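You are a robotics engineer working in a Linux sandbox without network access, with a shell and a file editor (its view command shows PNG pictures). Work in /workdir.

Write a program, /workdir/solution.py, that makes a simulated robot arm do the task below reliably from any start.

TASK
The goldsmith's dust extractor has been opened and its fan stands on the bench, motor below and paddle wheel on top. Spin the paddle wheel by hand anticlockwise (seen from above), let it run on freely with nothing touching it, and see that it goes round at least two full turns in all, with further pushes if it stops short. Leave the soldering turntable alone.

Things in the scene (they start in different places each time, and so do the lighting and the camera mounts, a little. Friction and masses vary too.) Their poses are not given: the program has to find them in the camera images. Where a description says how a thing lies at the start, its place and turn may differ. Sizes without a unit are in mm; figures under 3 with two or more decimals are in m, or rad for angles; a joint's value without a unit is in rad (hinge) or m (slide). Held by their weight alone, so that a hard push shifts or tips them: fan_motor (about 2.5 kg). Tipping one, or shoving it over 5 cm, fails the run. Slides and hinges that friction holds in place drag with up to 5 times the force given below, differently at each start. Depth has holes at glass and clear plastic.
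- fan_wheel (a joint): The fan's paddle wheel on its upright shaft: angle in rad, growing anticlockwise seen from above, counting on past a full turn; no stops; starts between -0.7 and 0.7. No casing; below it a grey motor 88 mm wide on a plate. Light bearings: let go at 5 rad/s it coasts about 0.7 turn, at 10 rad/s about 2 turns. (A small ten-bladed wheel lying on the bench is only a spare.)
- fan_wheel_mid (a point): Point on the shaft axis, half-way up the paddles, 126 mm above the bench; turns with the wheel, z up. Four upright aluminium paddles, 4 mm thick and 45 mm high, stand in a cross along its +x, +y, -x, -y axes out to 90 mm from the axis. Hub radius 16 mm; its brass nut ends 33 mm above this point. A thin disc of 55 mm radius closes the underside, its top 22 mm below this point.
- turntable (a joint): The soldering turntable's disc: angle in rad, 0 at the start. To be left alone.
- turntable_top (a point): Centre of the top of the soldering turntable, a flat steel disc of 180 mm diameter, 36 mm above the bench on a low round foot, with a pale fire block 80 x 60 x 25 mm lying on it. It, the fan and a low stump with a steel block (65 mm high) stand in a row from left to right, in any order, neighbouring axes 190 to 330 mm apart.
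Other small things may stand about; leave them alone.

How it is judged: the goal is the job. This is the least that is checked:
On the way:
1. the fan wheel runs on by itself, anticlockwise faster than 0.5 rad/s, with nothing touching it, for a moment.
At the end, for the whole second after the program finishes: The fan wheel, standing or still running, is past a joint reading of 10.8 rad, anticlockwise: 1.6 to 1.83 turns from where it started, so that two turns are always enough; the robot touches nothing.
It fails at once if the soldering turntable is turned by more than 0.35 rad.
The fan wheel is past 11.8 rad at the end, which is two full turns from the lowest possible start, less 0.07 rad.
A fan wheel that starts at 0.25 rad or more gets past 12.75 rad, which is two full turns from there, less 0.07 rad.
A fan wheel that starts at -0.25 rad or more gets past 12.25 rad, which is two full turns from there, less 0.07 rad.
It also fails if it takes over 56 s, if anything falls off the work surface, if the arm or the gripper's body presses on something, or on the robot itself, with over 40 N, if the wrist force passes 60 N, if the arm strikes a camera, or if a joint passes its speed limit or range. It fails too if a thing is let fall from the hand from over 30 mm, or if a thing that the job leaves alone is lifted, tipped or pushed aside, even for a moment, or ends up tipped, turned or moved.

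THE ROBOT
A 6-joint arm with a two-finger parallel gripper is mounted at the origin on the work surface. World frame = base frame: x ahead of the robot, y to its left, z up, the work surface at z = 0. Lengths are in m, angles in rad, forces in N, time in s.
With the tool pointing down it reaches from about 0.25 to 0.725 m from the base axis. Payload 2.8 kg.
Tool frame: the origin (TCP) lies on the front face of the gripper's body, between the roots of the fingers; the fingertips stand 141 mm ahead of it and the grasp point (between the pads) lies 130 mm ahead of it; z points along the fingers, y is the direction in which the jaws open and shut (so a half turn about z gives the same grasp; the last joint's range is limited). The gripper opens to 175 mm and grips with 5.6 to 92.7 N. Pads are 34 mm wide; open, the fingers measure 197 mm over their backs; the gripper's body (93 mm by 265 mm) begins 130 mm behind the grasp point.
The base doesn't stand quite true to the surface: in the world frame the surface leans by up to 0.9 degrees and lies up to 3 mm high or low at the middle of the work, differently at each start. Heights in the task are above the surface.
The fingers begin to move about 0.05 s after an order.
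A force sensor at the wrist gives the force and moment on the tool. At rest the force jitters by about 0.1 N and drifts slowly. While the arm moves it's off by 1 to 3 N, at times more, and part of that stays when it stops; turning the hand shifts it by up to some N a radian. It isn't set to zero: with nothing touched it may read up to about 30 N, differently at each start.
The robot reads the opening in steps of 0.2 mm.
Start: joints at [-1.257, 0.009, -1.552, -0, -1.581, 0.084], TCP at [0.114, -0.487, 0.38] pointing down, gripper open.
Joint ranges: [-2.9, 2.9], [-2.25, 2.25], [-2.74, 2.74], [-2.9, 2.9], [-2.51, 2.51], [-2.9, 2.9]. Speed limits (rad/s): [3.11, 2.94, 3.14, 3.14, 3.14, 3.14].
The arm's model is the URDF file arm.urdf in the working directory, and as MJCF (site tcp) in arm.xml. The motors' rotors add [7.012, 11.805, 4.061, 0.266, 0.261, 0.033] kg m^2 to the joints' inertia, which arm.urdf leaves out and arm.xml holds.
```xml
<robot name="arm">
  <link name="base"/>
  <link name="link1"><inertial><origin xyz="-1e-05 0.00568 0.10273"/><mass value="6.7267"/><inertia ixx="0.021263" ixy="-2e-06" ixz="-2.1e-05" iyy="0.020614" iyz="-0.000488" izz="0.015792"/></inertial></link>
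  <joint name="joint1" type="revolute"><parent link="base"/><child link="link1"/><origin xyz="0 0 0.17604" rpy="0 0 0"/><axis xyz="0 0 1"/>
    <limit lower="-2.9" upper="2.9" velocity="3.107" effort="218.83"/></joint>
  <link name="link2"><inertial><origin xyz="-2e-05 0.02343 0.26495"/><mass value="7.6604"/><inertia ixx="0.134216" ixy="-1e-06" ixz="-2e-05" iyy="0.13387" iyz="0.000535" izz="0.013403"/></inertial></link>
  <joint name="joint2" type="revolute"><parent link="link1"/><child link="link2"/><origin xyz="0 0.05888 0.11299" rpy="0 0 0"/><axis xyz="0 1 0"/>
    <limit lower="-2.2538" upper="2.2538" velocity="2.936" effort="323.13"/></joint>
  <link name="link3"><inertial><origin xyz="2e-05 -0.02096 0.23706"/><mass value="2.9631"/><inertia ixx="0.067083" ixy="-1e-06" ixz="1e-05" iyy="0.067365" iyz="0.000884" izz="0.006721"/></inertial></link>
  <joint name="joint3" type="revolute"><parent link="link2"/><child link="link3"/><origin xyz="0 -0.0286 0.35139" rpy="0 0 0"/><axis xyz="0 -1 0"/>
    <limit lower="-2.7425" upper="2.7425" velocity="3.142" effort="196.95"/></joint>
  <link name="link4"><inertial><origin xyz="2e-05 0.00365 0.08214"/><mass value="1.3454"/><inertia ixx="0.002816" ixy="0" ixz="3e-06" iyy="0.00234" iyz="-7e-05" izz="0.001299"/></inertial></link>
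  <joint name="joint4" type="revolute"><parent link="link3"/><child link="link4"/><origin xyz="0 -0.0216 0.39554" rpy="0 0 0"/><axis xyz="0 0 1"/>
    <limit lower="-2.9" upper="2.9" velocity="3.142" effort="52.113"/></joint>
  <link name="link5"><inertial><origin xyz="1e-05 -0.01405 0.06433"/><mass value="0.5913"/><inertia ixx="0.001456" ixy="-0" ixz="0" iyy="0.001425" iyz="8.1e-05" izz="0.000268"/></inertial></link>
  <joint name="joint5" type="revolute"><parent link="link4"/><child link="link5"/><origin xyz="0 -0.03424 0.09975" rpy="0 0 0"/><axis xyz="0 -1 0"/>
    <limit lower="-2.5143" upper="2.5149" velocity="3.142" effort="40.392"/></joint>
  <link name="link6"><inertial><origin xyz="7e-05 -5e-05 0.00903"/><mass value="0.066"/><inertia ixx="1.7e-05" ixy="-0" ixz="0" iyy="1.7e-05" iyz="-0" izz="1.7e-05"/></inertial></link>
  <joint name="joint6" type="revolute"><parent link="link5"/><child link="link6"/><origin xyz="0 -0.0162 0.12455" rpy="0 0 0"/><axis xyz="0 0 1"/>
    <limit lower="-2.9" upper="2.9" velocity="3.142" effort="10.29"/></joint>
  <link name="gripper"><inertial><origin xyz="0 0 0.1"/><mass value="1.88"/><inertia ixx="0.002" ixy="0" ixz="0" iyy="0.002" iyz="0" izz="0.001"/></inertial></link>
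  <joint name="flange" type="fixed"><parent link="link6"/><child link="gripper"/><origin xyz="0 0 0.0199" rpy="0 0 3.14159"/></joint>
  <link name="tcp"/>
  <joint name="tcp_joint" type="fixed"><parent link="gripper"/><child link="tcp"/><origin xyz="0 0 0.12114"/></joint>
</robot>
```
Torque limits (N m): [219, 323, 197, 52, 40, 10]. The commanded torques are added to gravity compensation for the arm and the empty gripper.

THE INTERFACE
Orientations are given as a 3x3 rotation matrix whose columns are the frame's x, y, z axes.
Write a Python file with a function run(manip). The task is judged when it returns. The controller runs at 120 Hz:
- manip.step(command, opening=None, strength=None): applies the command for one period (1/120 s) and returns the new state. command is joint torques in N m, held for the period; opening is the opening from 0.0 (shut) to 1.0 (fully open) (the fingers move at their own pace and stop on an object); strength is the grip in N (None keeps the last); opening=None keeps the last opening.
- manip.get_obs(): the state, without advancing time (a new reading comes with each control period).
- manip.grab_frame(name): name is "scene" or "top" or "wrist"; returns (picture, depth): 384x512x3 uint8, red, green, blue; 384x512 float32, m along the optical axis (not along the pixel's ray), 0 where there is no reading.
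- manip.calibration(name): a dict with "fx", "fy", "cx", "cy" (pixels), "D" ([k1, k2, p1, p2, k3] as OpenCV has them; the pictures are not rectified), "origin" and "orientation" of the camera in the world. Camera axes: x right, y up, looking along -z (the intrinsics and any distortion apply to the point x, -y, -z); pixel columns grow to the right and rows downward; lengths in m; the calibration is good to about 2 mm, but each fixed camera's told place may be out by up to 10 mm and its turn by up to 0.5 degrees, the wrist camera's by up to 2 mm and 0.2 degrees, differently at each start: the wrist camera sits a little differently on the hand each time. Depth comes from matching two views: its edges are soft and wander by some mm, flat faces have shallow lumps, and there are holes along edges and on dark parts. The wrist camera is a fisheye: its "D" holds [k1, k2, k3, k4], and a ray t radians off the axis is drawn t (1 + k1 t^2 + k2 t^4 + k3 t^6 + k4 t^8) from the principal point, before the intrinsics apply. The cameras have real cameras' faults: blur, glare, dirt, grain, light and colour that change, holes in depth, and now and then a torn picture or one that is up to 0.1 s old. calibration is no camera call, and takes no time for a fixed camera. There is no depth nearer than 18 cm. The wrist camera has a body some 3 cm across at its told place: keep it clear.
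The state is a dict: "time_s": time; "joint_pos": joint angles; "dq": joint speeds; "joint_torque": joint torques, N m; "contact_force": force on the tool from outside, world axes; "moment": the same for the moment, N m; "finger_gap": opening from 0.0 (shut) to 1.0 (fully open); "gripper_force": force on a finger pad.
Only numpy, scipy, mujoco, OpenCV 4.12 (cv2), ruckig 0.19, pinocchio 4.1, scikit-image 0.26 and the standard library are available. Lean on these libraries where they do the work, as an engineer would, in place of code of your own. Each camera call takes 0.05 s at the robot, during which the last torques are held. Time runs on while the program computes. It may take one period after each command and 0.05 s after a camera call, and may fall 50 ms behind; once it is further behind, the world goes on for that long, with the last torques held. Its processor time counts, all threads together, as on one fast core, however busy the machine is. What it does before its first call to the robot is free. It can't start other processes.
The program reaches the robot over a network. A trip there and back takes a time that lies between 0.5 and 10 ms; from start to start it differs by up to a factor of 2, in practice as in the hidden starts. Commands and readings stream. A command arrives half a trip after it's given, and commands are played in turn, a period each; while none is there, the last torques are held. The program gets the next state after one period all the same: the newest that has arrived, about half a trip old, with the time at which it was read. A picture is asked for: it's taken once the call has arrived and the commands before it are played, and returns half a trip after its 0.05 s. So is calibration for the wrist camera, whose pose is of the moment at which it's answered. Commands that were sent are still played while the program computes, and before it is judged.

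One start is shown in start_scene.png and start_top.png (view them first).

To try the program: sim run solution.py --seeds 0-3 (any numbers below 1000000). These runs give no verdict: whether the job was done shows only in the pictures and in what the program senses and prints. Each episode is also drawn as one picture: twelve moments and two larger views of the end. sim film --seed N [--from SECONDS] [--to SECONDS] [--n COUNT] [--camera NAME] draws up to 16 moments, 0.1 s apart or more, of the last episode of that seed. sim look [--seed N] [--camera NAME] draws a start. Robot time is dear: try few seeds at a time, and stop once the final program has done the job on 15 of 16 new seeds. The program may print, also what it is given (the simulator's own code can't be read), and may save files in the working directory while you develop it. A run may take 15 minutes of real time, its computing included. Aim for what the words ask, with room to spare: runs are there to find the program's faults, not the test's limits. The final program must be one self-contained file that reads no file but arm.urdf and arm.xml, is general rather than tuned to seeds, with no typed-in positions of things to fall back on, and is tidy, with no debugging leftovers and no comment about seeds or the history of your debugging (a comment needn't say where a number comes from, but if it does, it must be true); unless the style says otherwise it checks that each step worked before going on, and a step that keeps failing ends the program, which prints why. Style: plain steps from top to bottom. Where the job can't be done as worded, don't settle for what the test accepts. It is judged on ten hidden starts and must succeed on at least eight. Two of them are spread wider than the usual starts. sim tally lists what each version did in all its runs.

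View /workdir/start_scene.png

View /workdir/start_top.png

```bash
cd /workdir; ls -la; cat arm.xml; sim --help; nproc
```

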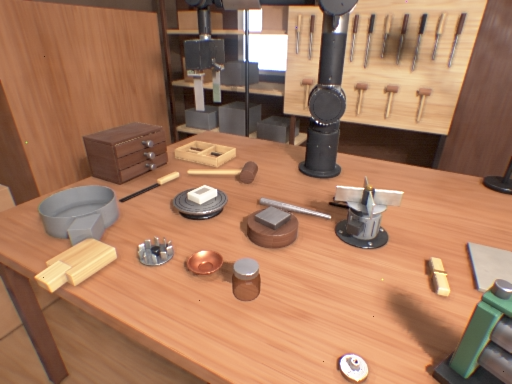

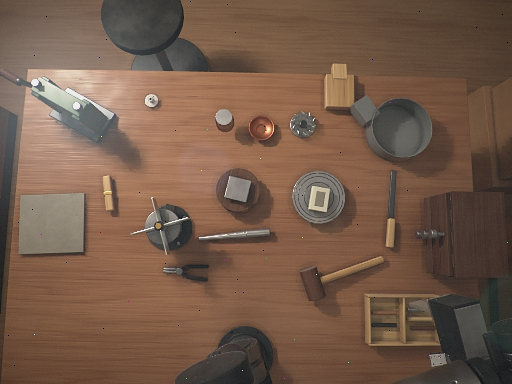

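```text
total 548
drwxr-xr-x  3 agent agent   4096 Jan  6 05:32 .
drwxr-xr-x 23 root  root    4096 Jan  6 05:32 ..
-rw-r--r--  1 agent agent   3052 Jan  1  1970 arm.urdf
-rw-r--r--  1 agent agent   2090 Jan  1  1970 arm.xml
drwxr-xr-x  2 agent agent   4096 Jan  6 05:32 pics
-rw-r--r--  1 agent agent 262136 Jan  1  1970 start_scene.png
-rw-r--r--  1 agent agent 276306 Jan  1  1970 start_top.png
<mujoco model="arm">
  <compiler angle="radian" eulerseq="XYZ"/>
  <worldbody>
    <body name="link1" pos="0 0 0.17604" euler="0 0 0">
      <joint name="joint1" axis="0 0 1" range="-2.9 2.9" armature="7.01"/>
      <inertial pos="-1e-05 0.00568 0.10273" mass="6.7267" fullinertia="0.021263 0.020614 0.015792 -2e-06 -2.1e-05 -0.000488"/>
      <body name="link2" pos="0 0.05888 0.11299" euler="0 0 0">
        <joint name="joint2" axis="0 1 0" range="-2.2538 2.2538" armature="11.8"/>
        <inertial pos="-2e-05 0.02343 0.26495" mass="7.6604" fullinertia="0.134216 0.13387 0.013403 -1e-06 -2e-05 0.000535"/>
        <body name="link3" pos="0 -0.0286 0.35139" euler="0 0 0">
          <joint name="joint3" axis="0 -1 0" range="-2.7425 2.7425" armature="4.06"/>
          <inertial pos="2e-05 -0.02096 0.23706" mass="2.9631" fullinertia="0.067083 0.067365 0.006721 -1e-06 1e-05 0.000884"/>
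          <body name="link4" pos="0 -0.0216 0.39554" euler="0 0 0">
            <joint name="joint4" axis="0 0 1" range="-2.9 2.9" armature="0.266"/>
            <inertial pos="2e-05 0.00365 0.08214" mass="1.3454" fullinertia="0.002816 0.00234 0.001299 0 3e-06 -7e-05"/>
            <body name="link5" pos="0 -0.03424 0.09975" euler="0 0 0">
              <joint name="joint5" axis="0 -1 0" range="-2.5143 2.5149" armature="0.261"/>
              <inertial pos="1e-05 -0.01405 0.06433" mass="0.5913" fullinertia="0.001456 0.001425 0.000268 -0 0 8.1e-05"/>
              <body name="link6" pos="0 -0.0162 0.12455" euler="0 0 0">
                <joint name="joint6" axis="0 0 1" range="-2.9 2.9" armature="0.0325"/>
                <inertial pos="7e-05 -5e-05 0.00903" mass="0.066" fullinertia="1.7e-05 1.7e-05 1.7e-05 -0 0 -0"/>
                <body name="gripper" pos="0 0 0.0199" euler="0 0 3.14159">
                  <inertial pos="0 0 0.100" mass="1.88" diaginertia="0.002 0.002 0.001"/>
                  <site name="tcp" pos="0 0 0.12114"/>
                </body>
              </body>
            </body>
          </body>
        </body>
      </body>
    </body>
  </worldbody>
</mujoco>usage: sim [-h] {run,look,film,tally} ...

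positional arguments:
  {run,look,film,tally}

options:
  -h, --help            show this help message and exit
4
```

```bash
cd /workdir; for c in run look film tally; do sim $c --help; done; sim look --seed 1; sim look --seed 2 --camera top; sim look --seed 1 --camera wrist; ls pics; python -c "import matplotlib; print(matplotlib.__version__)"; python --version
```

```text
usage: sim run [-h] [--seeds SEEDS] [--film] program

positional arguments:
  program

options:
  -h, --help     show this help message and exit
  --seeds SEEDS
  --film
usage: sim look [-h] [--seed SEED] [--camera CAMERA]

options:
  -h, --help       show this help message and exit
  --seed SEED
  --camera CAMERA
usage: sim film [-h] [--seed SEED] [--from START] [--to STOP] [--n N]
                [--camera CAMERA]

options:
  -h, --help       show this help message and exit
  --seed SEED
  --from START
  --to STOP
  --n N
  --camera CAMERA
usage: sim tally [-h] [program]

positional arguments:
  program

options:
  -h, --help  show this help message and exit
picture: /workdir/pics/look_1.png
picture: /workdir/pics/look_2.png
picture: /workdir/pics/look_3.png
look_1.png
look_2.png
look_3.png
Python 3.13.15
Traceback (most recent call last):
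  File "<string>", line 1, in <module>
    import matplotlib; print(matplotlib.__version__)
    ^^^^^^^^^^^^^^^^^
ModuleNotFoundError: No module named 'matplotlib'
```

View /workdir/pics/look_1.png

View /workdir/pics/look_2.png

View /workdir/pics/look_3.png

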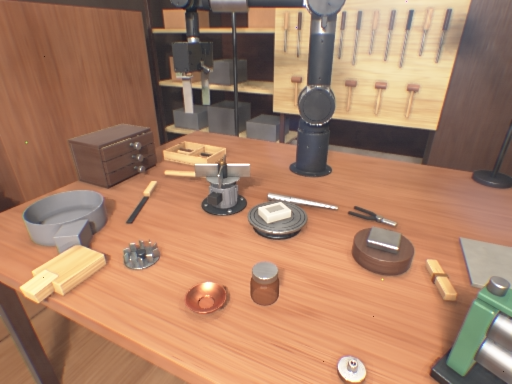

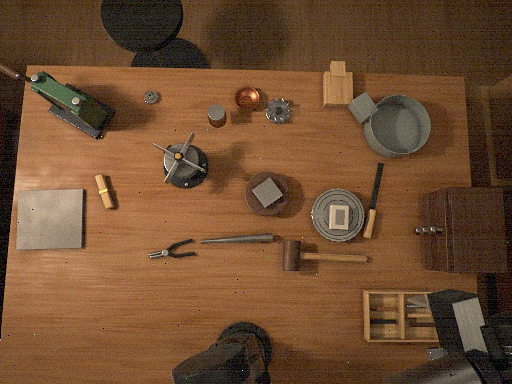

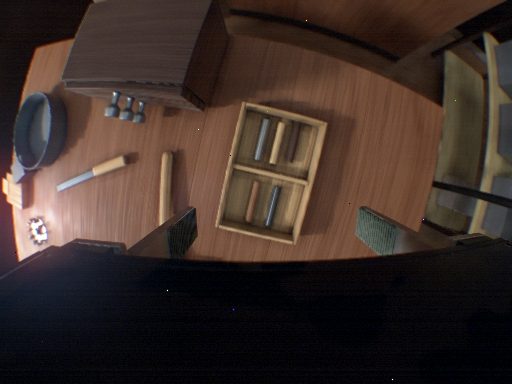

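```bash
cd /workdir; mkdir -p dev data; cat > dev/grab.py <<'E'
import numpy as np, pickle, time, os
def run(manip):
    d={}
    d['obs']=manip.get_obs()
    for n in ['top','scene','wrist']:
        d[n]=(manip.calibration(n),[manip.grab_frame(n) for _ in range(2)])
        print(n,d[n][0])
    print(manip.get_obs())
    k=len(os.listdir('/workdir/data'))
    pickle.dump(d,open(f'/workdir/data/start_{time.time_ns()}.pkl','wb'))
E
sim run dev/grab.py --seeds 0-3; ls data pics
```

```text
seed 0: ran (1.61 s)
  peaks (forces smoothed over 0.04 s; joint_speed as a share of its limit): {'wrist_N': 0.04, 'joint_speed': 0.0}
  printed:
    top {'fx': 370.49066666666664, 'fy': 370.3306666666667, 'cx': 255.6653333333333, 'cy': 195.94799999999998, 'D': array([-7.390e-03, -5.318e-02, -5.800e-04,  2.000e-05,  3.621e-02]), 'origin': array([ 0.35805049, -0.03967438,  1.24869484]), 'orientation': array([[-0.01017486,  0.99184436, -0.12704813],
           [-0.99992578, -0.01094373, -0.00535527],
           [-0.00670198,  0.12698422,  0.9918821 ]])}
    scene {'fx': 312.232, 'fy': 311.79200000000003, 'cx': 260.212, 'cy': 192.116, 'D': array([-0.05142,  0.05872, -0.00047,  0.00085, -0.01933]), 'origin': array([1.2260118 , 0.35521543, 0.56426225]), 'orientation': array([[-0.46013893, -0.41878935,  0.78287141],
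           [ 0.88764676, -0.23571738,  0.39562679],
           [ 0.01885211,  0.87695655,  0.48019975]])}
    wrist {'fx': 239.92000000000002, 'fy': 239.968, 'cx': 257.996, 'cy': 200.8664, 'D': array([-2.25e-02,  9.90e-04, -1.69e-03, -3.00e-05]), 'origin': array([ 0.15231077, -0.5488182 ,  0.48224201]), 'orientation': array([[-9.73769581e-01,  2.23166547e-01,  4.43789995e-02],
           [-2.27535441e-01, -9.55623887e-01, -1.87111220e-01],
           [ 6.52667220e-04, -1.92301010e-01,  9.81335771e-01]])}
    {'time_s': 0.3083, 'joint_pos': array([-1.25741402e+00,  8.87415855e-03, -1.55301989e+00,  1.13290169e-04,
           -1.58090315e+00,  8.36657904e-02]), 'dq': array([ 2.57416123e-04, -1.42739909e-04,  5.89712516e-04, -8.82879815e-05,
           -4.39424661e-04,  2.83537565e-04]), 'joint_torque': array([-9.09674250e-02, -2.56551508e+01,  2.56048764e+01, -1.22142345e+00,
            1.48458098e-02,  2.20218680e-02]), 'contact_force': array([  5.6795523 ,  10.85844987, -18.34691001]), 'moment': array([ 0.37761989, -0.01262391,  0.10679579]), 'gripper_force': 0.0, 'finger_gap': 0.9997713501772035}
seed 1: ran (1.61 s)
  peaks (forces smoothed over 0.04 s; joint_speed as a share of its limit): {'wrist_N': 0.04, 'joint_speed': 0.0}
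  printed:
    top {'fx': 370.49066666666664, 'fy': 370.3306666666667, 'cx': 255.6653333333333, 'cy': 195.94799999999998, 'D': array([-7.390e-03, -5.318e-02, -5.800e-04,  2.000e-05,  3.621e-02]), 'origin': array([ 0.35098945, -0.01612623,  1.26571745]), 'orientation': array([[-0.01994141,  0.99203432, -0.12437943],
           [-0.99978853, -0.02041142, -0.00250554],
           [-0.00502434,  0.12430316,  0.99223157]])}
    scene {'fx': 312.232, 'fy': 311.79200000000003, 'cx': 260.212, 'cy': 192.116, 'D': array([-0.05142,  0.05872, -0.00047,  0.00085, -0.01933]), 'origin': array([1.2367296 , 0.34008782, 0.5067874 ]), 'orientation': array([[-0.43105435, -0.39806622,  0.80977493],
           [ 0.90221898, -0.20395863,  0.38000235],
           [ 0.01389449,  0.89439598,  0.44706015]])}
    wrist {'fx': 239.92000000000002, 'fy': 239.968, 'cx': 257.996, 'cy': 200.8664, 'D': array([-2.25e-02,  9.90e-04, -1.69e-03, -3.00e-05]), 'origin': array([ 0.15230246, -0.54882113,  0.48224153]), 'orientation': array([[-9.73771183e-01,  2.23158604e-01,  4.43837795e-02],
           [-2.27528565e-01, -9.55625905e-01, -1.87109279e-01],
           [ 6.59244011e-04, -1.92300201e-01,  9.81335925e-01]])}
    {'time_s': 0.3083, 'joint_pos': array([-1.25743541e+00,  8.86051200e-03, -1.55302150e+00,  1.20850951e-04,
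           -1.58089968e+00,  8.35211360e-02]), 'dq': array([-3.38965729e-06,  3.53184030e-04,  2.85338764e-04, -1.10668088e-03,
           -1.43992600e-04,  6.63402357e-04]), 'joint_torque': array([ 3.05817402e-01, -2.58478458e+01,  2.55481904e+01, -1.16700401e+00,
           -3.43091780e-02, -1.31144753e-02]), 'contact_force': array([  1.71487779, -10.12585484,  -4.77556843]), 'moment': array([ 0.03378956, -0.01512075,  0.03524005]), 'gripper_force': 0.0, 'finger_gap': 0.9997713501772035}
seed 2: ran (1.61 s)
  peaks (forces smoothed over 0.04 s; joint_speed as a share of its limit): {'wrist_N': 0.05, 'joint_speed': 0.0}
  printed:
    top {'fx': 370.49066666666664, 'fy': 370.3306666666667, 'cx': 255.6653333333333, 'cy': 195.94799999999998, 'D': array([-7.390e-03, -5.318e-02, -5.800e-04,  2.000e-05,  3.621e-02]), 'origin': array([ 0.34685007, -0.01537537,  1.2729065 ]), 'orientation': array([[ 0.01380255,  0.99055554, -0.13641561],
           [-0.99978618,  0.01577271,  0.01337195],
           [ 0.0153973 ,  0.13620188,  0.99056144]])}
    scene {'fx': 312.232, 'fy': 311.79200000000003, 'cx': 260.212, 'cy': 192.116, 'D': array([-0.05142,  0.05872, -0.00047,  0.00085, -0.01933]), 'origin': array([1.24245013, 0.36364171, 0.5458328 ]), 'orientation': array([[-0.46443036, -0.42355861,  0.77775481],
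           [ 0.88554347, -0.2113697 ,  0.41368541],
           [-0.01082621,  0.88086375,  0.47324607]])}
    wrist {'fx': 239.92000000000002, 'fy': 239.968, 'cx': 257.996, 'cy': 200.8664, 'D': array([-2.25e-02,  9.90e-04, -1.69e-03, -3.00e-05]), 'origin': array([ 0.15230567, -0.54881978,  0.48224297]), 'orientation': array([[-9.73769232e-01,  2.23168236e-01,  4.43781693e-02],
           [-2.27536941e-01, -9.55623443e-01, -1.87111669e-01],
           [ 6.51437789e-04, -1.92301259e-01,  9.81335723e-01]])}
    {'time_s': 0.3083, 'joint_pos': array([-1.25734681e+00,  8.94254949e-03, -1.55298267e+00,  1.17283223e-04,
           -1.58100567e+00,  8.35896850e-02]), 'dq': array([ 1.69848692e-04, -1.70628379e-05, -2.54006978e-04,  3.34293694e-04,
            2.41481110e-04, -1.37490074e-04]), 'joint_torque': array([-1.97754840e-01, -2.55831214e+01,  2.56115236e+01, -1.24529263e+00,
            2.35726453e-02,  2.45651895e-02]), 'contact_force': array([ -0.37408183,  -3.92881805, -15.77223195]), 'moment': array([ 0.06294285, -0.24376757,  0.06275069]), 'gripper_force': 0.0, 'finger_gap': 0.9997713501772035}
seed 3: ran (1.61 s)
  peaks (forces smoothed over 0.04 s; joint_speed as a share of its limit): {'wrist_N': 0.03, 'joint_speed': 0.0}
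  printed:
    top {'fx': 370.49066666666664, 'fy': 370.3306666666667, 'cx': 255.6653333333333, 'cy': 195.94799999999998, 'D': array([-7.390e-03, -5.318e-02, -5.800e-04,  2.000e-05,  3.621e-02]), 'origin': array([ 0.34384269, -0.02416373,  1.26937451]), 'orientation': array([[ 0.02357334,  0.9928911 , -0.11666858],
           [-0.99967721,  0.02230517, -0.0121637 ],
           [-0.00947492,  0.11691766,  0.99309641]])}
    scene {'fx': 312.232, 'fy': 311.79200000000003, 'cx': 260.212, 'cy': 192.116, 'D': array([-0.05142,  0.05872, -0.00047,  0.00085, -0.01933]), 'origin': array([1.23627148, 0.35239607, 0.55237397]), 'orientation': array([[-0.45563109, -0.43516995,  0.7765484 ],
           [ 0.89009416, -0.21143331,  0.40376769],
           [-0.01151936,  0.87517031,  0.48367782]])}
    wrist {'fx': 239.92000000000002, 'fy': 239.968, 'cx': 257.996, 'cy': 200.8664, 'D': array([-2.25e-02,  9.90e-04, -1.69e-03, -3.00e-05]), 'origin': array([ 0.1523129 , -0.54881864,  0.48223974]), 'orientation': array([[-9.73768512e-01,  2.23172068e-01,  4.43746922e-02],
           [-2.27540033e-01, -9.55622527e-01, -1.87112587e-01],
           [ 6.47152529e-04, -1.92301364e-01,  9.81335705e-01]])}
    {'time_s': 0.3083, 'joint_pos': array([-1.25740491e+00,  8.96940100e-03, -1.55298883e+00,  1.28975984e-04,
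           -1.58085481e+00,  8.36330439e-02]), 'dq': array([-0.00011346, -0.00023386, -0.00074566, -0.00105733,  0.00055278,
           -0.00093318]), 'joint_torque': array([-3.86982810e-01, -2.59573437e+01,  2.55209728e+01, -1.29082079e+00,
           -6.27319055e-03,  1.74310126e-02]), 'contact_force': array([5.21415268, 0.01250612, 0.35541988]), 'moment': array([-0.00498827, -0.07332582,  0.03660612]), 'gripper_force': 0.0, 'finger_gap': 0.9997713501772035}
4 run
data:
start_1799213614525449825.pkl
start_1799213614564012103.pkl
start_1799213615539441080.pkl
start_1799213615632728497.pkl

pics:
look_1.png
look_2.png
look_3.png
```

```bash
cd /workdir; cat > dev/v1.py <<'E'
import pickle,glob,cv2,numpy as np,mujoco
def cloud(c,depth,fish=False):
    K=np.array([[c['fx'],0,c['cx']],[0,c['fy'],c['cy']],[0,0,1]])
    uv=np.stack(np.meshgrid(np.arange(512.),np.arange(384.)),-1).reshape(-1,1,2)
    n=(cv2.fisheye.undistortPoints(uv,K,c['D']) if fish else cv2.undistortPoints(uv,K,c['D'])).reshape(384,512,2)
    p=np.dstack([n[...,0],-n[...,1],-np.ones((384,512))])*depth[...,None]
    return p@c['orientation'].T+c['origin']
if __name__=='__main__':
  rows=[]
  for f in sorted(glob.glob('data/start*')):
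    d=pickle.load(open(f,'rb')); r=[]
    for n in ['top','scene']:
        c,fr=d[n]; im,dep=fr[0]; P=cloud(c,dep)
        h=cv2.applyColorMap(np.clip((P[...,2]+.02)/.2*255,0,255).astype('u1'),cv2.COLORMAP_TURBO); h[dep==0]=0
        r+=[im[...,::-1],h]
    rows.append(np.hstack(r))
  cv2.imwrite('pics/a.png',np.vstack(rows))
  m=mujoco.MjModel.from_xml_path('arm.xml');D=mujoco.MjData(m);D.qpos[:]=d['obs']['joint_pos'];mujoco.mj_forward(m,D)
  R=D.site_xmat[0].reshape(3,3);print(R,D.site_xpos[0]);c=d['wrist'][0];print(R.T@(c['origin']-D.site_xpos[0]),R.T@c['orientation'])
E
python dev/v1.py
```

View /workdir/pics/a.png

```text
[[ 2.27831732e-01 -9.73700490e-01 -2.38372052e-04]
 [-9.73699827e-01 -2.27831855e-01  1.13655337e-03]
 [-1.16097132e-03 -2.68400967e-05 -9.99999326e-01]] [ 0.11384856 -0.48669768  0.37924448]
[ 0.06913008 -0.0233004  -0.10307723] [[-3.05147935e-04  9.81558491e-01  1.91161804e-01]
 [ 9.99999723e-01  4.29348711e-04 -6.08296326e-04]
 [-6.79153499e-04  1.91161566e-01 -9.81558350e-01]]
```

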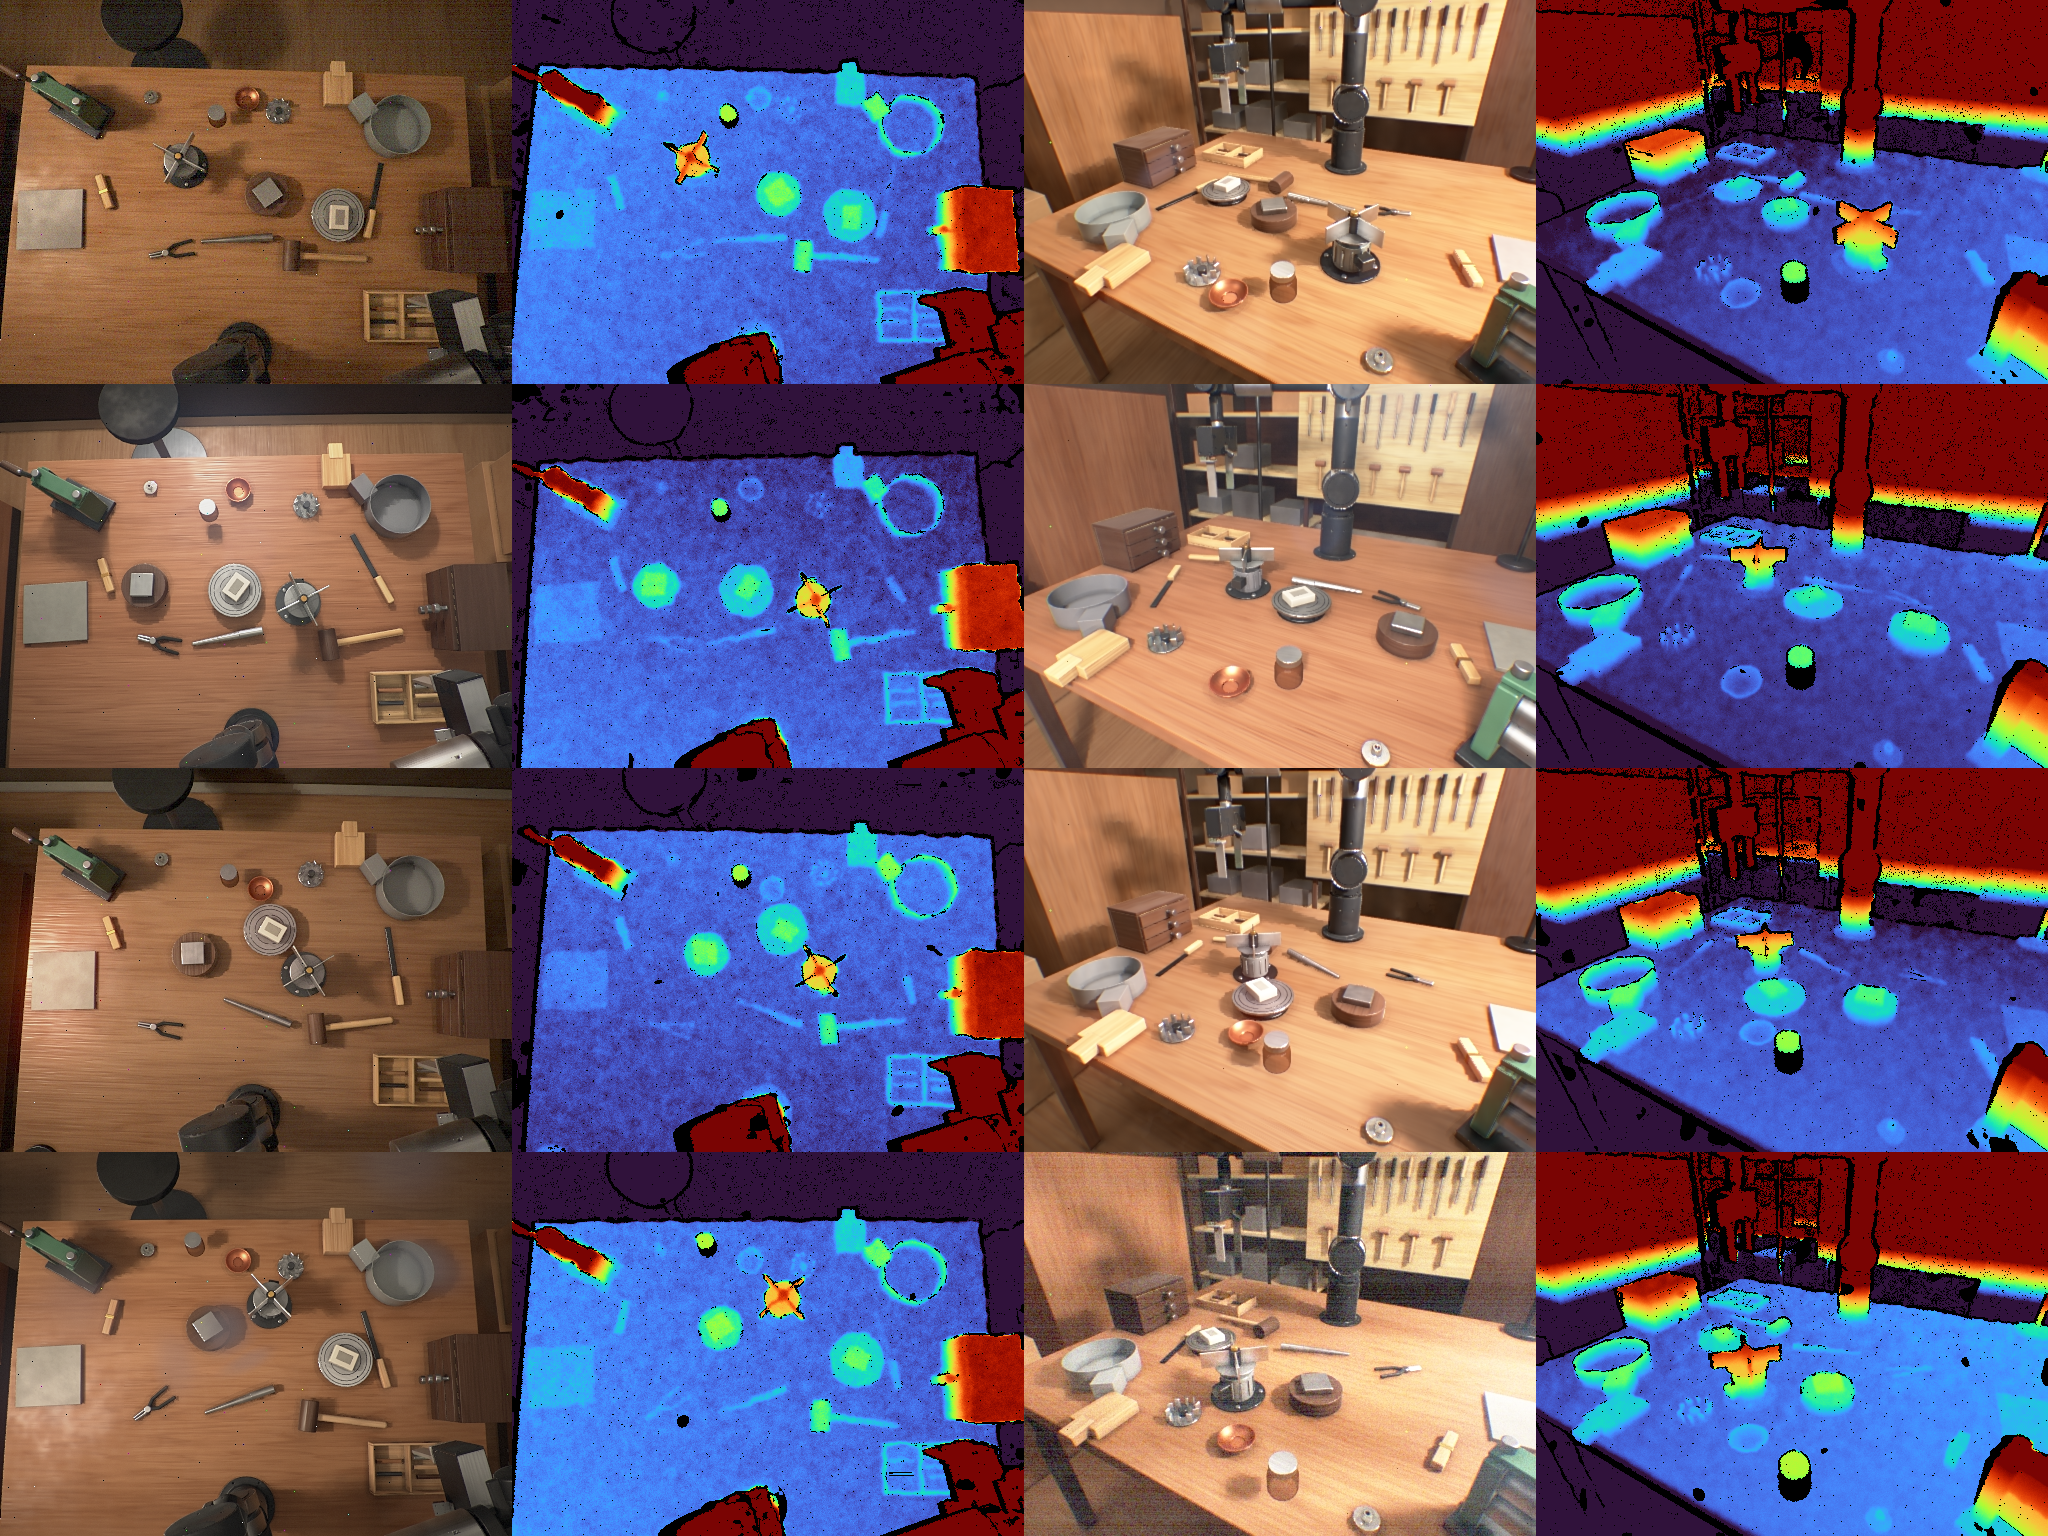

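```bash
cd /workdir; cat > dev/base.py <<'E'
import os
import cv2
import mujoco
import numpy as np
from scipy.spatial.transform import Rotation

DT = 1 / 120
FINGER_LENGTH = 0.141

class Arm:
    def __init__(self, manip):
        self.manip = manip
        self.model = mujoco.MjModel.from_xml_path("arm.xml")
        self.model.opt.gravity[:] = 0
        self.data = mujoco.MjData(self.model)
        self.obs = manip.get_obs()
        self.target = np.array(self.obs["joint_pos"])
        self.integral = np.zeros(6)
        self.log=[]

    def pose(self, q):
        self.data.qpos[:] = q
        mujoco.mj_kinematics(self.model, self.data)
        rot = self.data.site_xmat[0].reshape(3, 3).copy()
        return self.data.site_xpos[0] + FINGER_LENGTH * rot[:, 2], rot

    def solve(self, tip, yaw, q):
        c, s = np.cos(yaw), np.sin(yaw)
        goal = np.array([[c, s, 0], [s, -c, 0], [0, 0, -1]])
        jac = np.zeros((6, 6))
        for _ in range(50):
            now, rot = self.pose(q)
            error = np.r_[tip - now, cv2.Rodrigues(goal @ rot.T)[0].ravel()]
            if np.abs(error).max() < 2e-5:
                return q
            mujoco.mj_comPos(self.model, self.data)
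            mujoco.mj_jac(self.model, self.data, jac[:3], jac[3:], now, self.model.site_bodyid[0])
            step = np.linalg.solve(jac.T @ jac + 1e-6 * np.eye(6), jac.T @ error)
            q = q + step / max(1, np.abs(step).max() / 0.3)
        return None

    def torque(self, q, acc, dq):
        self.data.qpos[:], self.data.qvel[:], self.data.qacc[:] = q, dq, acc
        mujoco.mj_inverse(self.model, self.data)
        return self.data.qfrc_inverse.copy()

    def step(self, q, dq=0., ddq=0., w=None):
        w = np.array([22,22,22,30,30,35.]) if w is None else w
        e = q - self.obs["joint_pos"]
        self.integral = np.clip(self.integral + e * DT * w**3*0.12, -15, 15)
        acc = ddq + w**2 * e + 1.6 * w * (dq - self.obs["dq"]) + self.integral
        tau = self.torque(self.obs["joint_pos"], acc, self.obs["dq"])
        self.log.append(np.r_[self.obs['time_s'],q,self.obs['joint_pos'],self.obs['dq'],tau,self.obs['contact_force'],self.obs['joint_torque']])
        self.obs = self.manip.step(tau, opening=0.0, strength=20)
        self.target = q

    def follow(self, path):
        path = np.vstack([path[:1], path, path[-1:], path[-1:]])
        dq = np.gradient(path, DT, axis=0); ddq = np.gradient(dq, DT, axis=0)
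        for i in range(len(path)-1):
            self.step(path[i], dq[i], ddq[i+1])

    def move(self, q, T):
        s = np.linspace(0, 1, int(T / DT))[:, None]
        self.follow(self.target + (q - self.target) * s**3 * (10 - 15 * s + 6 * s * s))
    def hold(self,T):
        for _ in range(int(T/DT)): self.step(self.target)

def cloud(c,depth,fish=False):
    K=np.array([[c['fx'],0,c['cx']],[0,c['fy'],c['cy']],[0,0,1]])
    v,u=np.nonzero(depth[::2,::2]>0); v*=2;u*=2
    uv=np.c_[u,v].astype(float).reshape(-1,1,2)
    n=(cv2.fisheye.undistortPoints(uv,K,c['D']) if fish else cv2.undistortPoints(uv,K,c['D'])).reshape(-1,2)
    p=np.c_[n[:,0],-n[:,1],-np.ones(len(n))]*depth[v,u,None]
    return p@c['orientation'].T+c['origin']
def plane(P):
    P=P[(np.abs(P[:,0]-.45)<.3)&(np.abs(P[:,1])<.5)&(np.abs(P[:,2])<.05)]
    A=np.c_[P[:,:2],np.ones(len(P))];k=np.array([0,0,np.median(P[:,2])])
    for tol in (.015,.008,.005):
        m=np.abs(A@k-P[:,2])<tol;k=np.linalg.lstsq(A[m],P[m,2],rcond=None)[0]
    return k
def locate(P):
    k=plane(P);h=P[:,2]-P[:,:2]@k[:2]-k[2]
    cell=.01;ex=np.arange(0.1,.95,cell);ey=np.arange(-.75,.75,cell)
    occ=lambda m:(np.histogram2d(P[m,0],P[m,1],[ex,ey])[0]>0).astype('f4')
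    r=np.hypot(*np.mgrid[-15:16,-15:16])*cell
    a=(r<.055).astype('f4');b=((r>.105)&(r<.145)).astype('f4')
    s=cv2.filter2D(occ((h>.085)&(h<.175)),-1,a/a.sum())-3*cv2.filter2D(occ((h>.09)&(h<.4)),-1,b/b.sum())
    i,j=np.unravel_index(s.argmax(),s.shape);c=np.array([ex[i],ey[j]])+cell/2
    m=(np.hypot(*(P[:,:2]-c).T)<.07)&(h>.085)&(h<.175)
    return P[m,:2].mean(0),s.max(),k
E
cat dev/base.py > dev/t1.py; cat >> dev/t1.py <<'E'
def run(manip):
    import pickle,time
    arm=Arm(manip)
    d={'views':[]}
    for n in ['top','scene']: d[n]=(manip.calibration(n),[manip.grab_frame(n)])
    c,s,k=locate(cloud(d['top'][0],d['top'][1][0][1]));print(c,s,k);d['c']=c
    arm.obs=manip.get_obs()
    yaw=np.arctan2(c[1],c[0]);ex=np.array([np.cos(yaw),np.sin(yaw),0]);ey=np.array([np.sin(yaw),-np.cos(yaw),0])
    def tip(y,z): return np.r_[c,z]-.065*ex+y*ey
    def view():
        arm.hold(.3)
        print('err',(arm.target-arm.obs['joint_pos']).round(4))
        cal=manip.calibration('wrist');fr=[]
        for _ in range(2):
            fr.append(manip.grab_frame('wrist'));arm.obs=manip.get_obs();arm.step(arm.target,w=np.full(6,6.))
        d['views'].append((cal,fr,arm.obs));print(arm.obs['time_s'],arm.obs['finger_gap'])
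    arm.move(arm.solve(tip(0,.24),yaw,arm.target),1.8);view()
    arm.move(arm.solve(tip(-.05,.19),yaw,arm.target),.8);view()
    s=np.linspace(0,1,int(.7/DT));q=arm.target;path=[]
    for u in s**3*(10-15*s+6*s*s):
        q=arm.solve(tip(-.05+.2*u,.19),yaw,q);path.append(q)
    arm.hold(.1)
    arm.follow(np.array(path));view()
    d['log']=np.array(arm.log)
    pickle.dump(d,open(f'/workdir/data/t1_{time.time_ns()}.pkl','wb'))
E
python - <<'E'
import sys;sys.path.insert(0,'dev')
from base import *
import pickle,glob
for f in sorted(glob.glob('data/start*')):
    d=pickle.load(open(f,'rb'))
    for n in ['top','scene']:
        print(n,locate(cloud(d[n][0],d[n][1][0][1])))
E
```

```text
top (array([0.61952225, 0.20936796]), np.float32(0.8969072), array([0.00694157, 0.01132585, 0.0026519 ]))
scene (array([0.62112384, 0.22475394]), np.float32(0.5162795), array([ 0.00355091,  0.01808013, -0.00877439]))
top (array([ 0.43151104, -0.15156421]), np.float32(0.9587629), array([-0.01404425,  0.00625969,  0.00501297]))
scene (array([ 0.45332745, -0.15934162]), np.float32(0.5265888), array([-0.0112713 ,  0.00310597, -0.00046879]))
top (array([ 0.45662714, -0.17133317]), np.float32(0.92783505), array([ 0.01279486, -0.00157341, -0.00457388]))
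scene (array([ 0.47042985, -0.15107229]), np.float32(0.50597024), array([ 0.01571698,  0.00170436, -0.01177315]))
top (array([ 0.6595442 , -0.07842549]), np.float32(0.91752577), array([-0.00265007,  0.00933226,  0.00927469]))
scene (array([ 0.65806764, -0.07136915]), np.float32(0.63917524), array([-0.00690281,  0.014045  ,  0.01339214]))
```

```bash
cd /workdir; sim run dev/t1.py --seeds 2-3; cat > dev/v2.py <<'E'
import sys;sys.path.insert(0,'dev')
from v1 import *
np.set_printoptions(suppress=True,linewidth=200,precision=4)
rows=[]
for f in sorted(glob.glob('data/t1*')):
    d=pickle.load(open(f,'rb'));a=[];b=[]
    for c,fr,o in d['views']:
        im,dep=fr[0];P=cloud(c,dep,True)
        h=cv2.applyColorMap(np.clip((P[...,2]+.02)/.2*255,0,255).astype('u1'),cv2.COLORMAP_TURBO); h[dep==0]=0
        a.append(im[...,::-1]);b.append(h)
    rows+=[np.hstack(a),np.hstack(b)]
    L=d['log'];print(np.c_[L[::14,0],(L[:,1:7]-L[:,7:13])[::14]*1000,L[::14,19:25]].round(2))
cv2.imwrite('pics/a.png',np.vstack(rows))
E
python dev/v2.py
```

View /workdir/pics/a.png

```text
seed 2: ran (6.12 s)
  peaks (forces smoothed over 0.04 s; joint_speed as a share of its limit): {'wrist_N': 4.68, 'joint_speed': 0.56}
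  printed:
    [0.61952225 0.20936796] 0.8969072 [0.00694157 0.01132585 0.0026519 ]
    err [-0.001  -0.0001 -0.0002 -0.0001  0.0001 -0.0001]
    2.3417 0.0025151480507602606
    err [-0.0002 -0.     -0.0002 -0.0002  0.0001  0.0001]
    3.575 0.0025151480507602606
    err [ 0.0004  0.0002  0.0007 -0.0001 -0.001   0.0021]
    4.8167 0.0025151480507602606
seed 3: ran (6.12 s)
  peaks (forces smoothed over 0.04 s; joint_speed as a share of its limit): {'wrist_N': 4.62, 'joint_speed': 0.42}
  printed:
    [ 0.45662714 -0.17133317] 0.92783505 [ 0.01279486 -0.00157341 -0.00457388]
    err [-0.0007  0.0001  0.0001 -0.0002 -0.     -0.0001]
    2.3417 0.0025151480507602606
    err [-0.0002  0.0002  0.0002 -0.0001  0.0001 -0.0009]
    3.5833 0.0025151480507602606
    err [ 0.0007  0.0001  0.0005 -0.0001 -0.      0.0033]
    4.8167 0.0025151480507602606
seed 2 drawn, picture: /workdir/pics/film_6_2.png
seed 3 drawn, picture: /workdir/pics/film_6_3.png
2 run
[[  0.1    0.03  -0.     0.01  -0.02   0.05  -0.01   0.19  -0.33   0.05  -0.01   0.02  -0.  ]
 [  0.22   1.07  -0.47  -0.42   0.06   0.05  -0.03  16.61 -11.97  -3.29   0.54  -0.11  -0.  ]
 [  0.33   1.57  -1.48  -2.14   0.03  -0.26   0.23  21.49 -16.75  -8.15   0.69  -0.41   0.01]
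 [  0.45   1.41  -1.25  -2.03   0.05  -0.91   0.79  24.26 -17.02  -7.82   0.78  -0.79   0.05]
 [  0.57   1.13  -0.91  -1.31   0.06  -1.98   1.66  24.14 -17.02  -7.74   0.78  -1.48   0.12]
 [  0.68   1.11  -0.66  -0.85   0.04  -2.53   2.97  23.1  -17.45  -7.55   0.71  -1.75   0.23]
 [  0.8    1.02  -0.44  -0.65  -0.04  -1.49   4.49  20.09 -15.52  -7.63   0.58  -1.73   0.35]
 [  0.92   0.97  -0.35  -0.47  -0.04  -0.89   2.77  16.13 -13.32  -7.22   0.44  -1.77   0.32]
 [  1.03   0.68  -0.25  -0.29  -0.11  -0.5    1.41  10.97 -12.42  -6.67   0.26  -1.79   0.31]
 [  1.15   0.51  -0.18  -0.18  -0.11  -0.28   0.78   6.1  -11.08  -6.05   0.11  -1.72   0.32]
 [  1.27   0.26  -0.07  -0.04  -0.11  -0.19   0.47   1.51  -8.36  -5.27  -0.03  -1.68   0.32]
 [  1.38   0.02  -0.05  -0.09  -0.15  -0.09   0.23  -2.09  -6.79  -5.22  -0.14  -1.59   0.32]
 [  1.5   -0.23   0.     0.03  -0.15  -0.06   0.14  -4.52  -6.39  -4.62  -0.23  -1.53   0.32]
 [  1.62  -0.46   0.12   0.02  -0.17  -0.01   0.04  -4.53  -5.32  -4.99  -0.25  -1.5    0.32]
 [  1.73  -0.64   0.11   0.16  -0.11  -0.07   0.02  -2.43  -7.33  -4.74  -0.19  -1.51   0.32]
 [  1.85  -0.68   0.13   0.15  -0.18   0.01  -0.02   3.76  -9.02  -5.55  -0.04  -1.53   0.31]
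 [  1.97  -0.7    0.17   0.11  -0.15   0.01  -0.05   6.01  -9.98  -5.85  -0.01  -1.52   0.31]
 [  2.08  -0.61   0.09   0.16  -0.12  -0.05  -0.08   5.89 -10.34  -5.51  -0.01  -1.54   0.31]
 [  2.2   -0.65   0.12   0.11  -0.15   0.02  -0.03   4.46  -9.53  -5.62  -0.08  -1.5    0.31]
 [  2.42  -0.3    0.21   0.08  -0.08   0.76   0.27  13.93  -5.26  -9.04   0.24  -0.47   0.35]
 [  2.54   0.19   1.26  -0.09  -0.06   7.14   0.52  16.4   10.04 -10.57   0.37   2.28   0.39]
 [  2.66   0.37   2.49  -0.04  -0.09   5.6    0.93  12.95  13.83  -8.82   0.24   1.8    0.41]
 [  2.78   0.45   1.99  -0.16  -0.15   3.42   0.78   7.17  10.42  -5.85   0.01   1.58   0.38]
 [  2.89   0.29   1.34  -0.12  -0.16   2.     0.25   1.3    9.1   -2.92  -0.2    1.38   0.34]
 [  3.01   0.04   0.93   0.03  -0.15   1.1   -0.42  -0.57   8.96  -1.93  -0.28   1.34   0.31]
 [  3.12  -0.17   0.64   0.15  -0.1    0.39  -0.83   6.12  10.47  -5.16  -0.06   1.48   0.31]
 [  3.24  -0.23   0.4    0.22  -0.11   0.2   -0.9    7.14  10.26  -5.7   -0.05   1.52   0.29]
 [  3.36  -0.26   0.25   0.23  -0.11   0.12  -0.89   6.52  10.51  -5.47  -0.09   1.52   0.28]
 [  3.58  -0.22   0.15   0.14  -0.15   0.05  -0.84   6.34  11.    -5.53  -0.12   1.51   0.26]
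 [  3.7   -0.28   0.06   0.2   -0.14   0.02  -0.9   -5.28   7.18  -5.84  -0.47   1.45   0.19]
 [  3.82  -2.94  -2.03  -0.35  -0.2   -0.42 -12.52 -55.42 -19.83  -7.67  -1.91   0.81  -0.7 ]
 [  3.93  -3.81  -2.81  -0.64  -0.19  -1.23 -12.61 -45.66   6.54  -1.23  -1.65   0.73  -0.76]
 [  4.05  -3.59   0.89   3.65  -0.1   -0.2   -9.12  -7.29  39.56  15.57  -0.75   1.72  -0.66]
 [  4.17  -2.47   2.04   4.38  -0.04   0.03  -4.07  26.96   5.11   4.92   0.18   1.36  -0.42]
 [  4.28  -0.74   1.45   3.04  -0.01   0.05   0.96  29.61 -14.57  -1.3    0.33   1.23  -0.24]
 [  4.4    0.65   0.46   1.59  -0.06  -0.05   3.36  -5.49   8.63   5.44  -0.67   1.47  -0.29]
 [  4.52   0.67   0.36   1.06  -0.12  -0.01   3.34  -5.69  10.64   5.96  -0.72   1.54  -0.22]
 [  4.63   0.67   0.22   0.7   -0.11  -0.02   3.3   -5.02  10.54   5.88  -0.7    1.53  -0.16]]
[[  0.1    0.03   0.05   0.02  -0.01  -0.05   0.05   0.5    0.5    0.14   0.01  -0.03   0.  ]
 [  0.22   1.2    0.58   0.61   0.07  -0.08  -0.04  22.05  13.01   5.02   0.69   0.19  -0.01]
 [  0.33   1.65   1.47   2.26   0.09  -0.43  -0.2   30.36  16.31   8.69   0.94   0.05  -0.02]
 [  0.45   1.57   1.29   2.07   0.12  -1.47  -0.58  35.52  16.8    8.47   1.15  -0.6   -0.05]
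 [  0.57   1.57   0.94   1.51   0.07  -3.1   -1.29  36.67  16.3    8.14   1.23  -1.72  -0.1 ]
 [  0.68   1.52   0.69   1.13   0.03  -3.09  -2.42  34.98  15.32   7.91   1.23  -1.87  -0.19]
 [  0.8    1.45   0.6    0.96   0.06  -1.89  -3.72  30.28  13.85   7.51   1.14  -2.09  -0.31]
 [  0.92   1.29   0.49   0.76  -0.06  -1.06  -3.51  23.71  12.48   6.8    0.94  -2.25  -0.32]
 [  1.03   0.98   0.31   0.53  -0.07  -0.63  -1.91  15.55  10.04   5.75   0.68  -2.37  -0.32]
 [  1.15   0.63   0.23   0.36  -0.09  -0.37  -0.95   6.3    8.57   5.12   0.36  -2.35  -0.32]
 [  1.27   0.24   0.15   0.23  -0.12  -0.18  -0.5   -2.2    6.9    4.55   0.02  -2.2   -0.31]
 [  1.38  -0.19   0.07   0.06  -0.16  -0.1   -0.24  -9.47   6.22   4.06  -0.32  -2.04  -0.31]
 [  1.5   -0.49  -0.02  -0.01  -0.09  -0.04  -0.13 -13.88   5.64   4.02  -0.5   -1.86  -0.31]
 [  1.62  -0.73  -0.11  -0.09  -0.18   0.02  -0.08 -14.02   5.57   4.06  -0.61  -1.72  -0.31]
 [  1.73  -1.    -0.16  -0.15  -0.16   0.05   0.05 -10.03   7.45   4.41  -0.48  -1.62  -0.3 ]
 [  1.85  -1.04  -0.13  -0.21  -0.09   0.11  -0.08   1.05   9.95   5.39  -0.12  -1.51  -0.31]
 [  1.97  -1.04  -0.16  -0.16  -0.14   0.07  -0.1    5.5   10.28   5.84  -0.    -1.5   -0.32]
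 [  2.08  -1.03  -0.23  -0.19  -0.08   0.06  -0.1    4.14   9.85   5.61  -0.04  -1.52  -0.32]
 [  2.2   -1.03  -0.14  -0.16  -0.11   0.13  -0.1    2.78  10.25   5.65  -0.11  -1.48  -0.32]
 [  2.42  -0.61  -0.1   -0.87  -0.08   0.78   0.54  12.64  13.31  -4.41   0.33  -0.63  -0.23]
 [  2.54   0.33  -0.42  -4.3   -0.03   7.61   7.94  15.32  12.69 -12.34   0.5    2.29   0.31]
 [  2.66   0.4   -0.39  -3.87  -0.08   6.48  11.16  11.94  12.26  -9.08   0.35   1.81   0.4 ]
 [  2.78   0.31  -0.24  -2.67  -0.14   3.95   6.49   6.66  10.45  -5.37   0.08   1.57   0.37]
 [  2.89   0.24  -0.1   -1.82  -0.07   2.3    3.26   2.54   9.9   -2.74  -0.09   1.38   0.34]
 [  3.01   0.07  -0.06  -1.14  -0.17   1.19   1.27   0.96   9.54  -1.93  -0.23   1.33   0.31]
 [  3.12  -0.1   -0.06  -0.6   -0.16   0.49   0.22   6.57  10.31  -5.07  -0.02   1.46   0.31]
 [  3.24  -0.14  -0.06  -0.34  -0.05   0.28   0.02   6.87  10.46  -5.59   0.03   1.52   0.31]
 [  3.36  -0.15  -0.05  -0.22  -0.14   0.16   0.03   6.8   10.71  -5.84  -0.02   1.51   0.32]
 [  3.58  -0.16  -0.1   -0.17  -0.09   0.14   0.04   6.55  10.24  -5.83  -0.02   1.56   0.32]
 [  3.69  -0.16  -0.06  -0.14  -0.15   0.1    0.05  -2.82   8.64  -6.6   -0.38   1.51   0.28]
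 [  3.81  -2.73  -1.85  -0.58  -0.28   0.53 -11.75 -47.07 -18.32  -7.35  -2.05   1.53  -0.62]
 [  3.92  -3.16  -2.76  -0.85  -0.23   0.29 -12.88 -36.81   0.99  -1.21  -1.68   1.38  -0.64]
 [  4.04  -2.75   0.84   3.64  -0.06  -1.58  -8.62  -7.56  33.38  15.01  -0.72   0.77  -0.57]
 [  4.16  -1.9    2.02   4.82  -0.03  -6.44  -4.03  19.78   8.16   5.04   0.2   -1.85  -0.39]
 [  4.28  -0.75   1.49   3.57   0.02  -6.62   0.12  23.08  -7.42  -0.8    0.35  -1.63  -0.26]
 [  4.39   0.27   0.68   1.89  -0.13  -3.88   2.13  -5.83   9.75   5.22  -0.68  -1.51  -0.3 ]
 [  4.51   0.34   0.54   1.29  -0.11  -2.3    2.08  -6.5   12.19   5.75  -0.71  -1.54  -0.26]
 [  4.62   0.37   0.31   0.9   -0.13  -1.35   2.11  -5.89  10.88   5.95  -0.73  -1.52  -0.22]]
```

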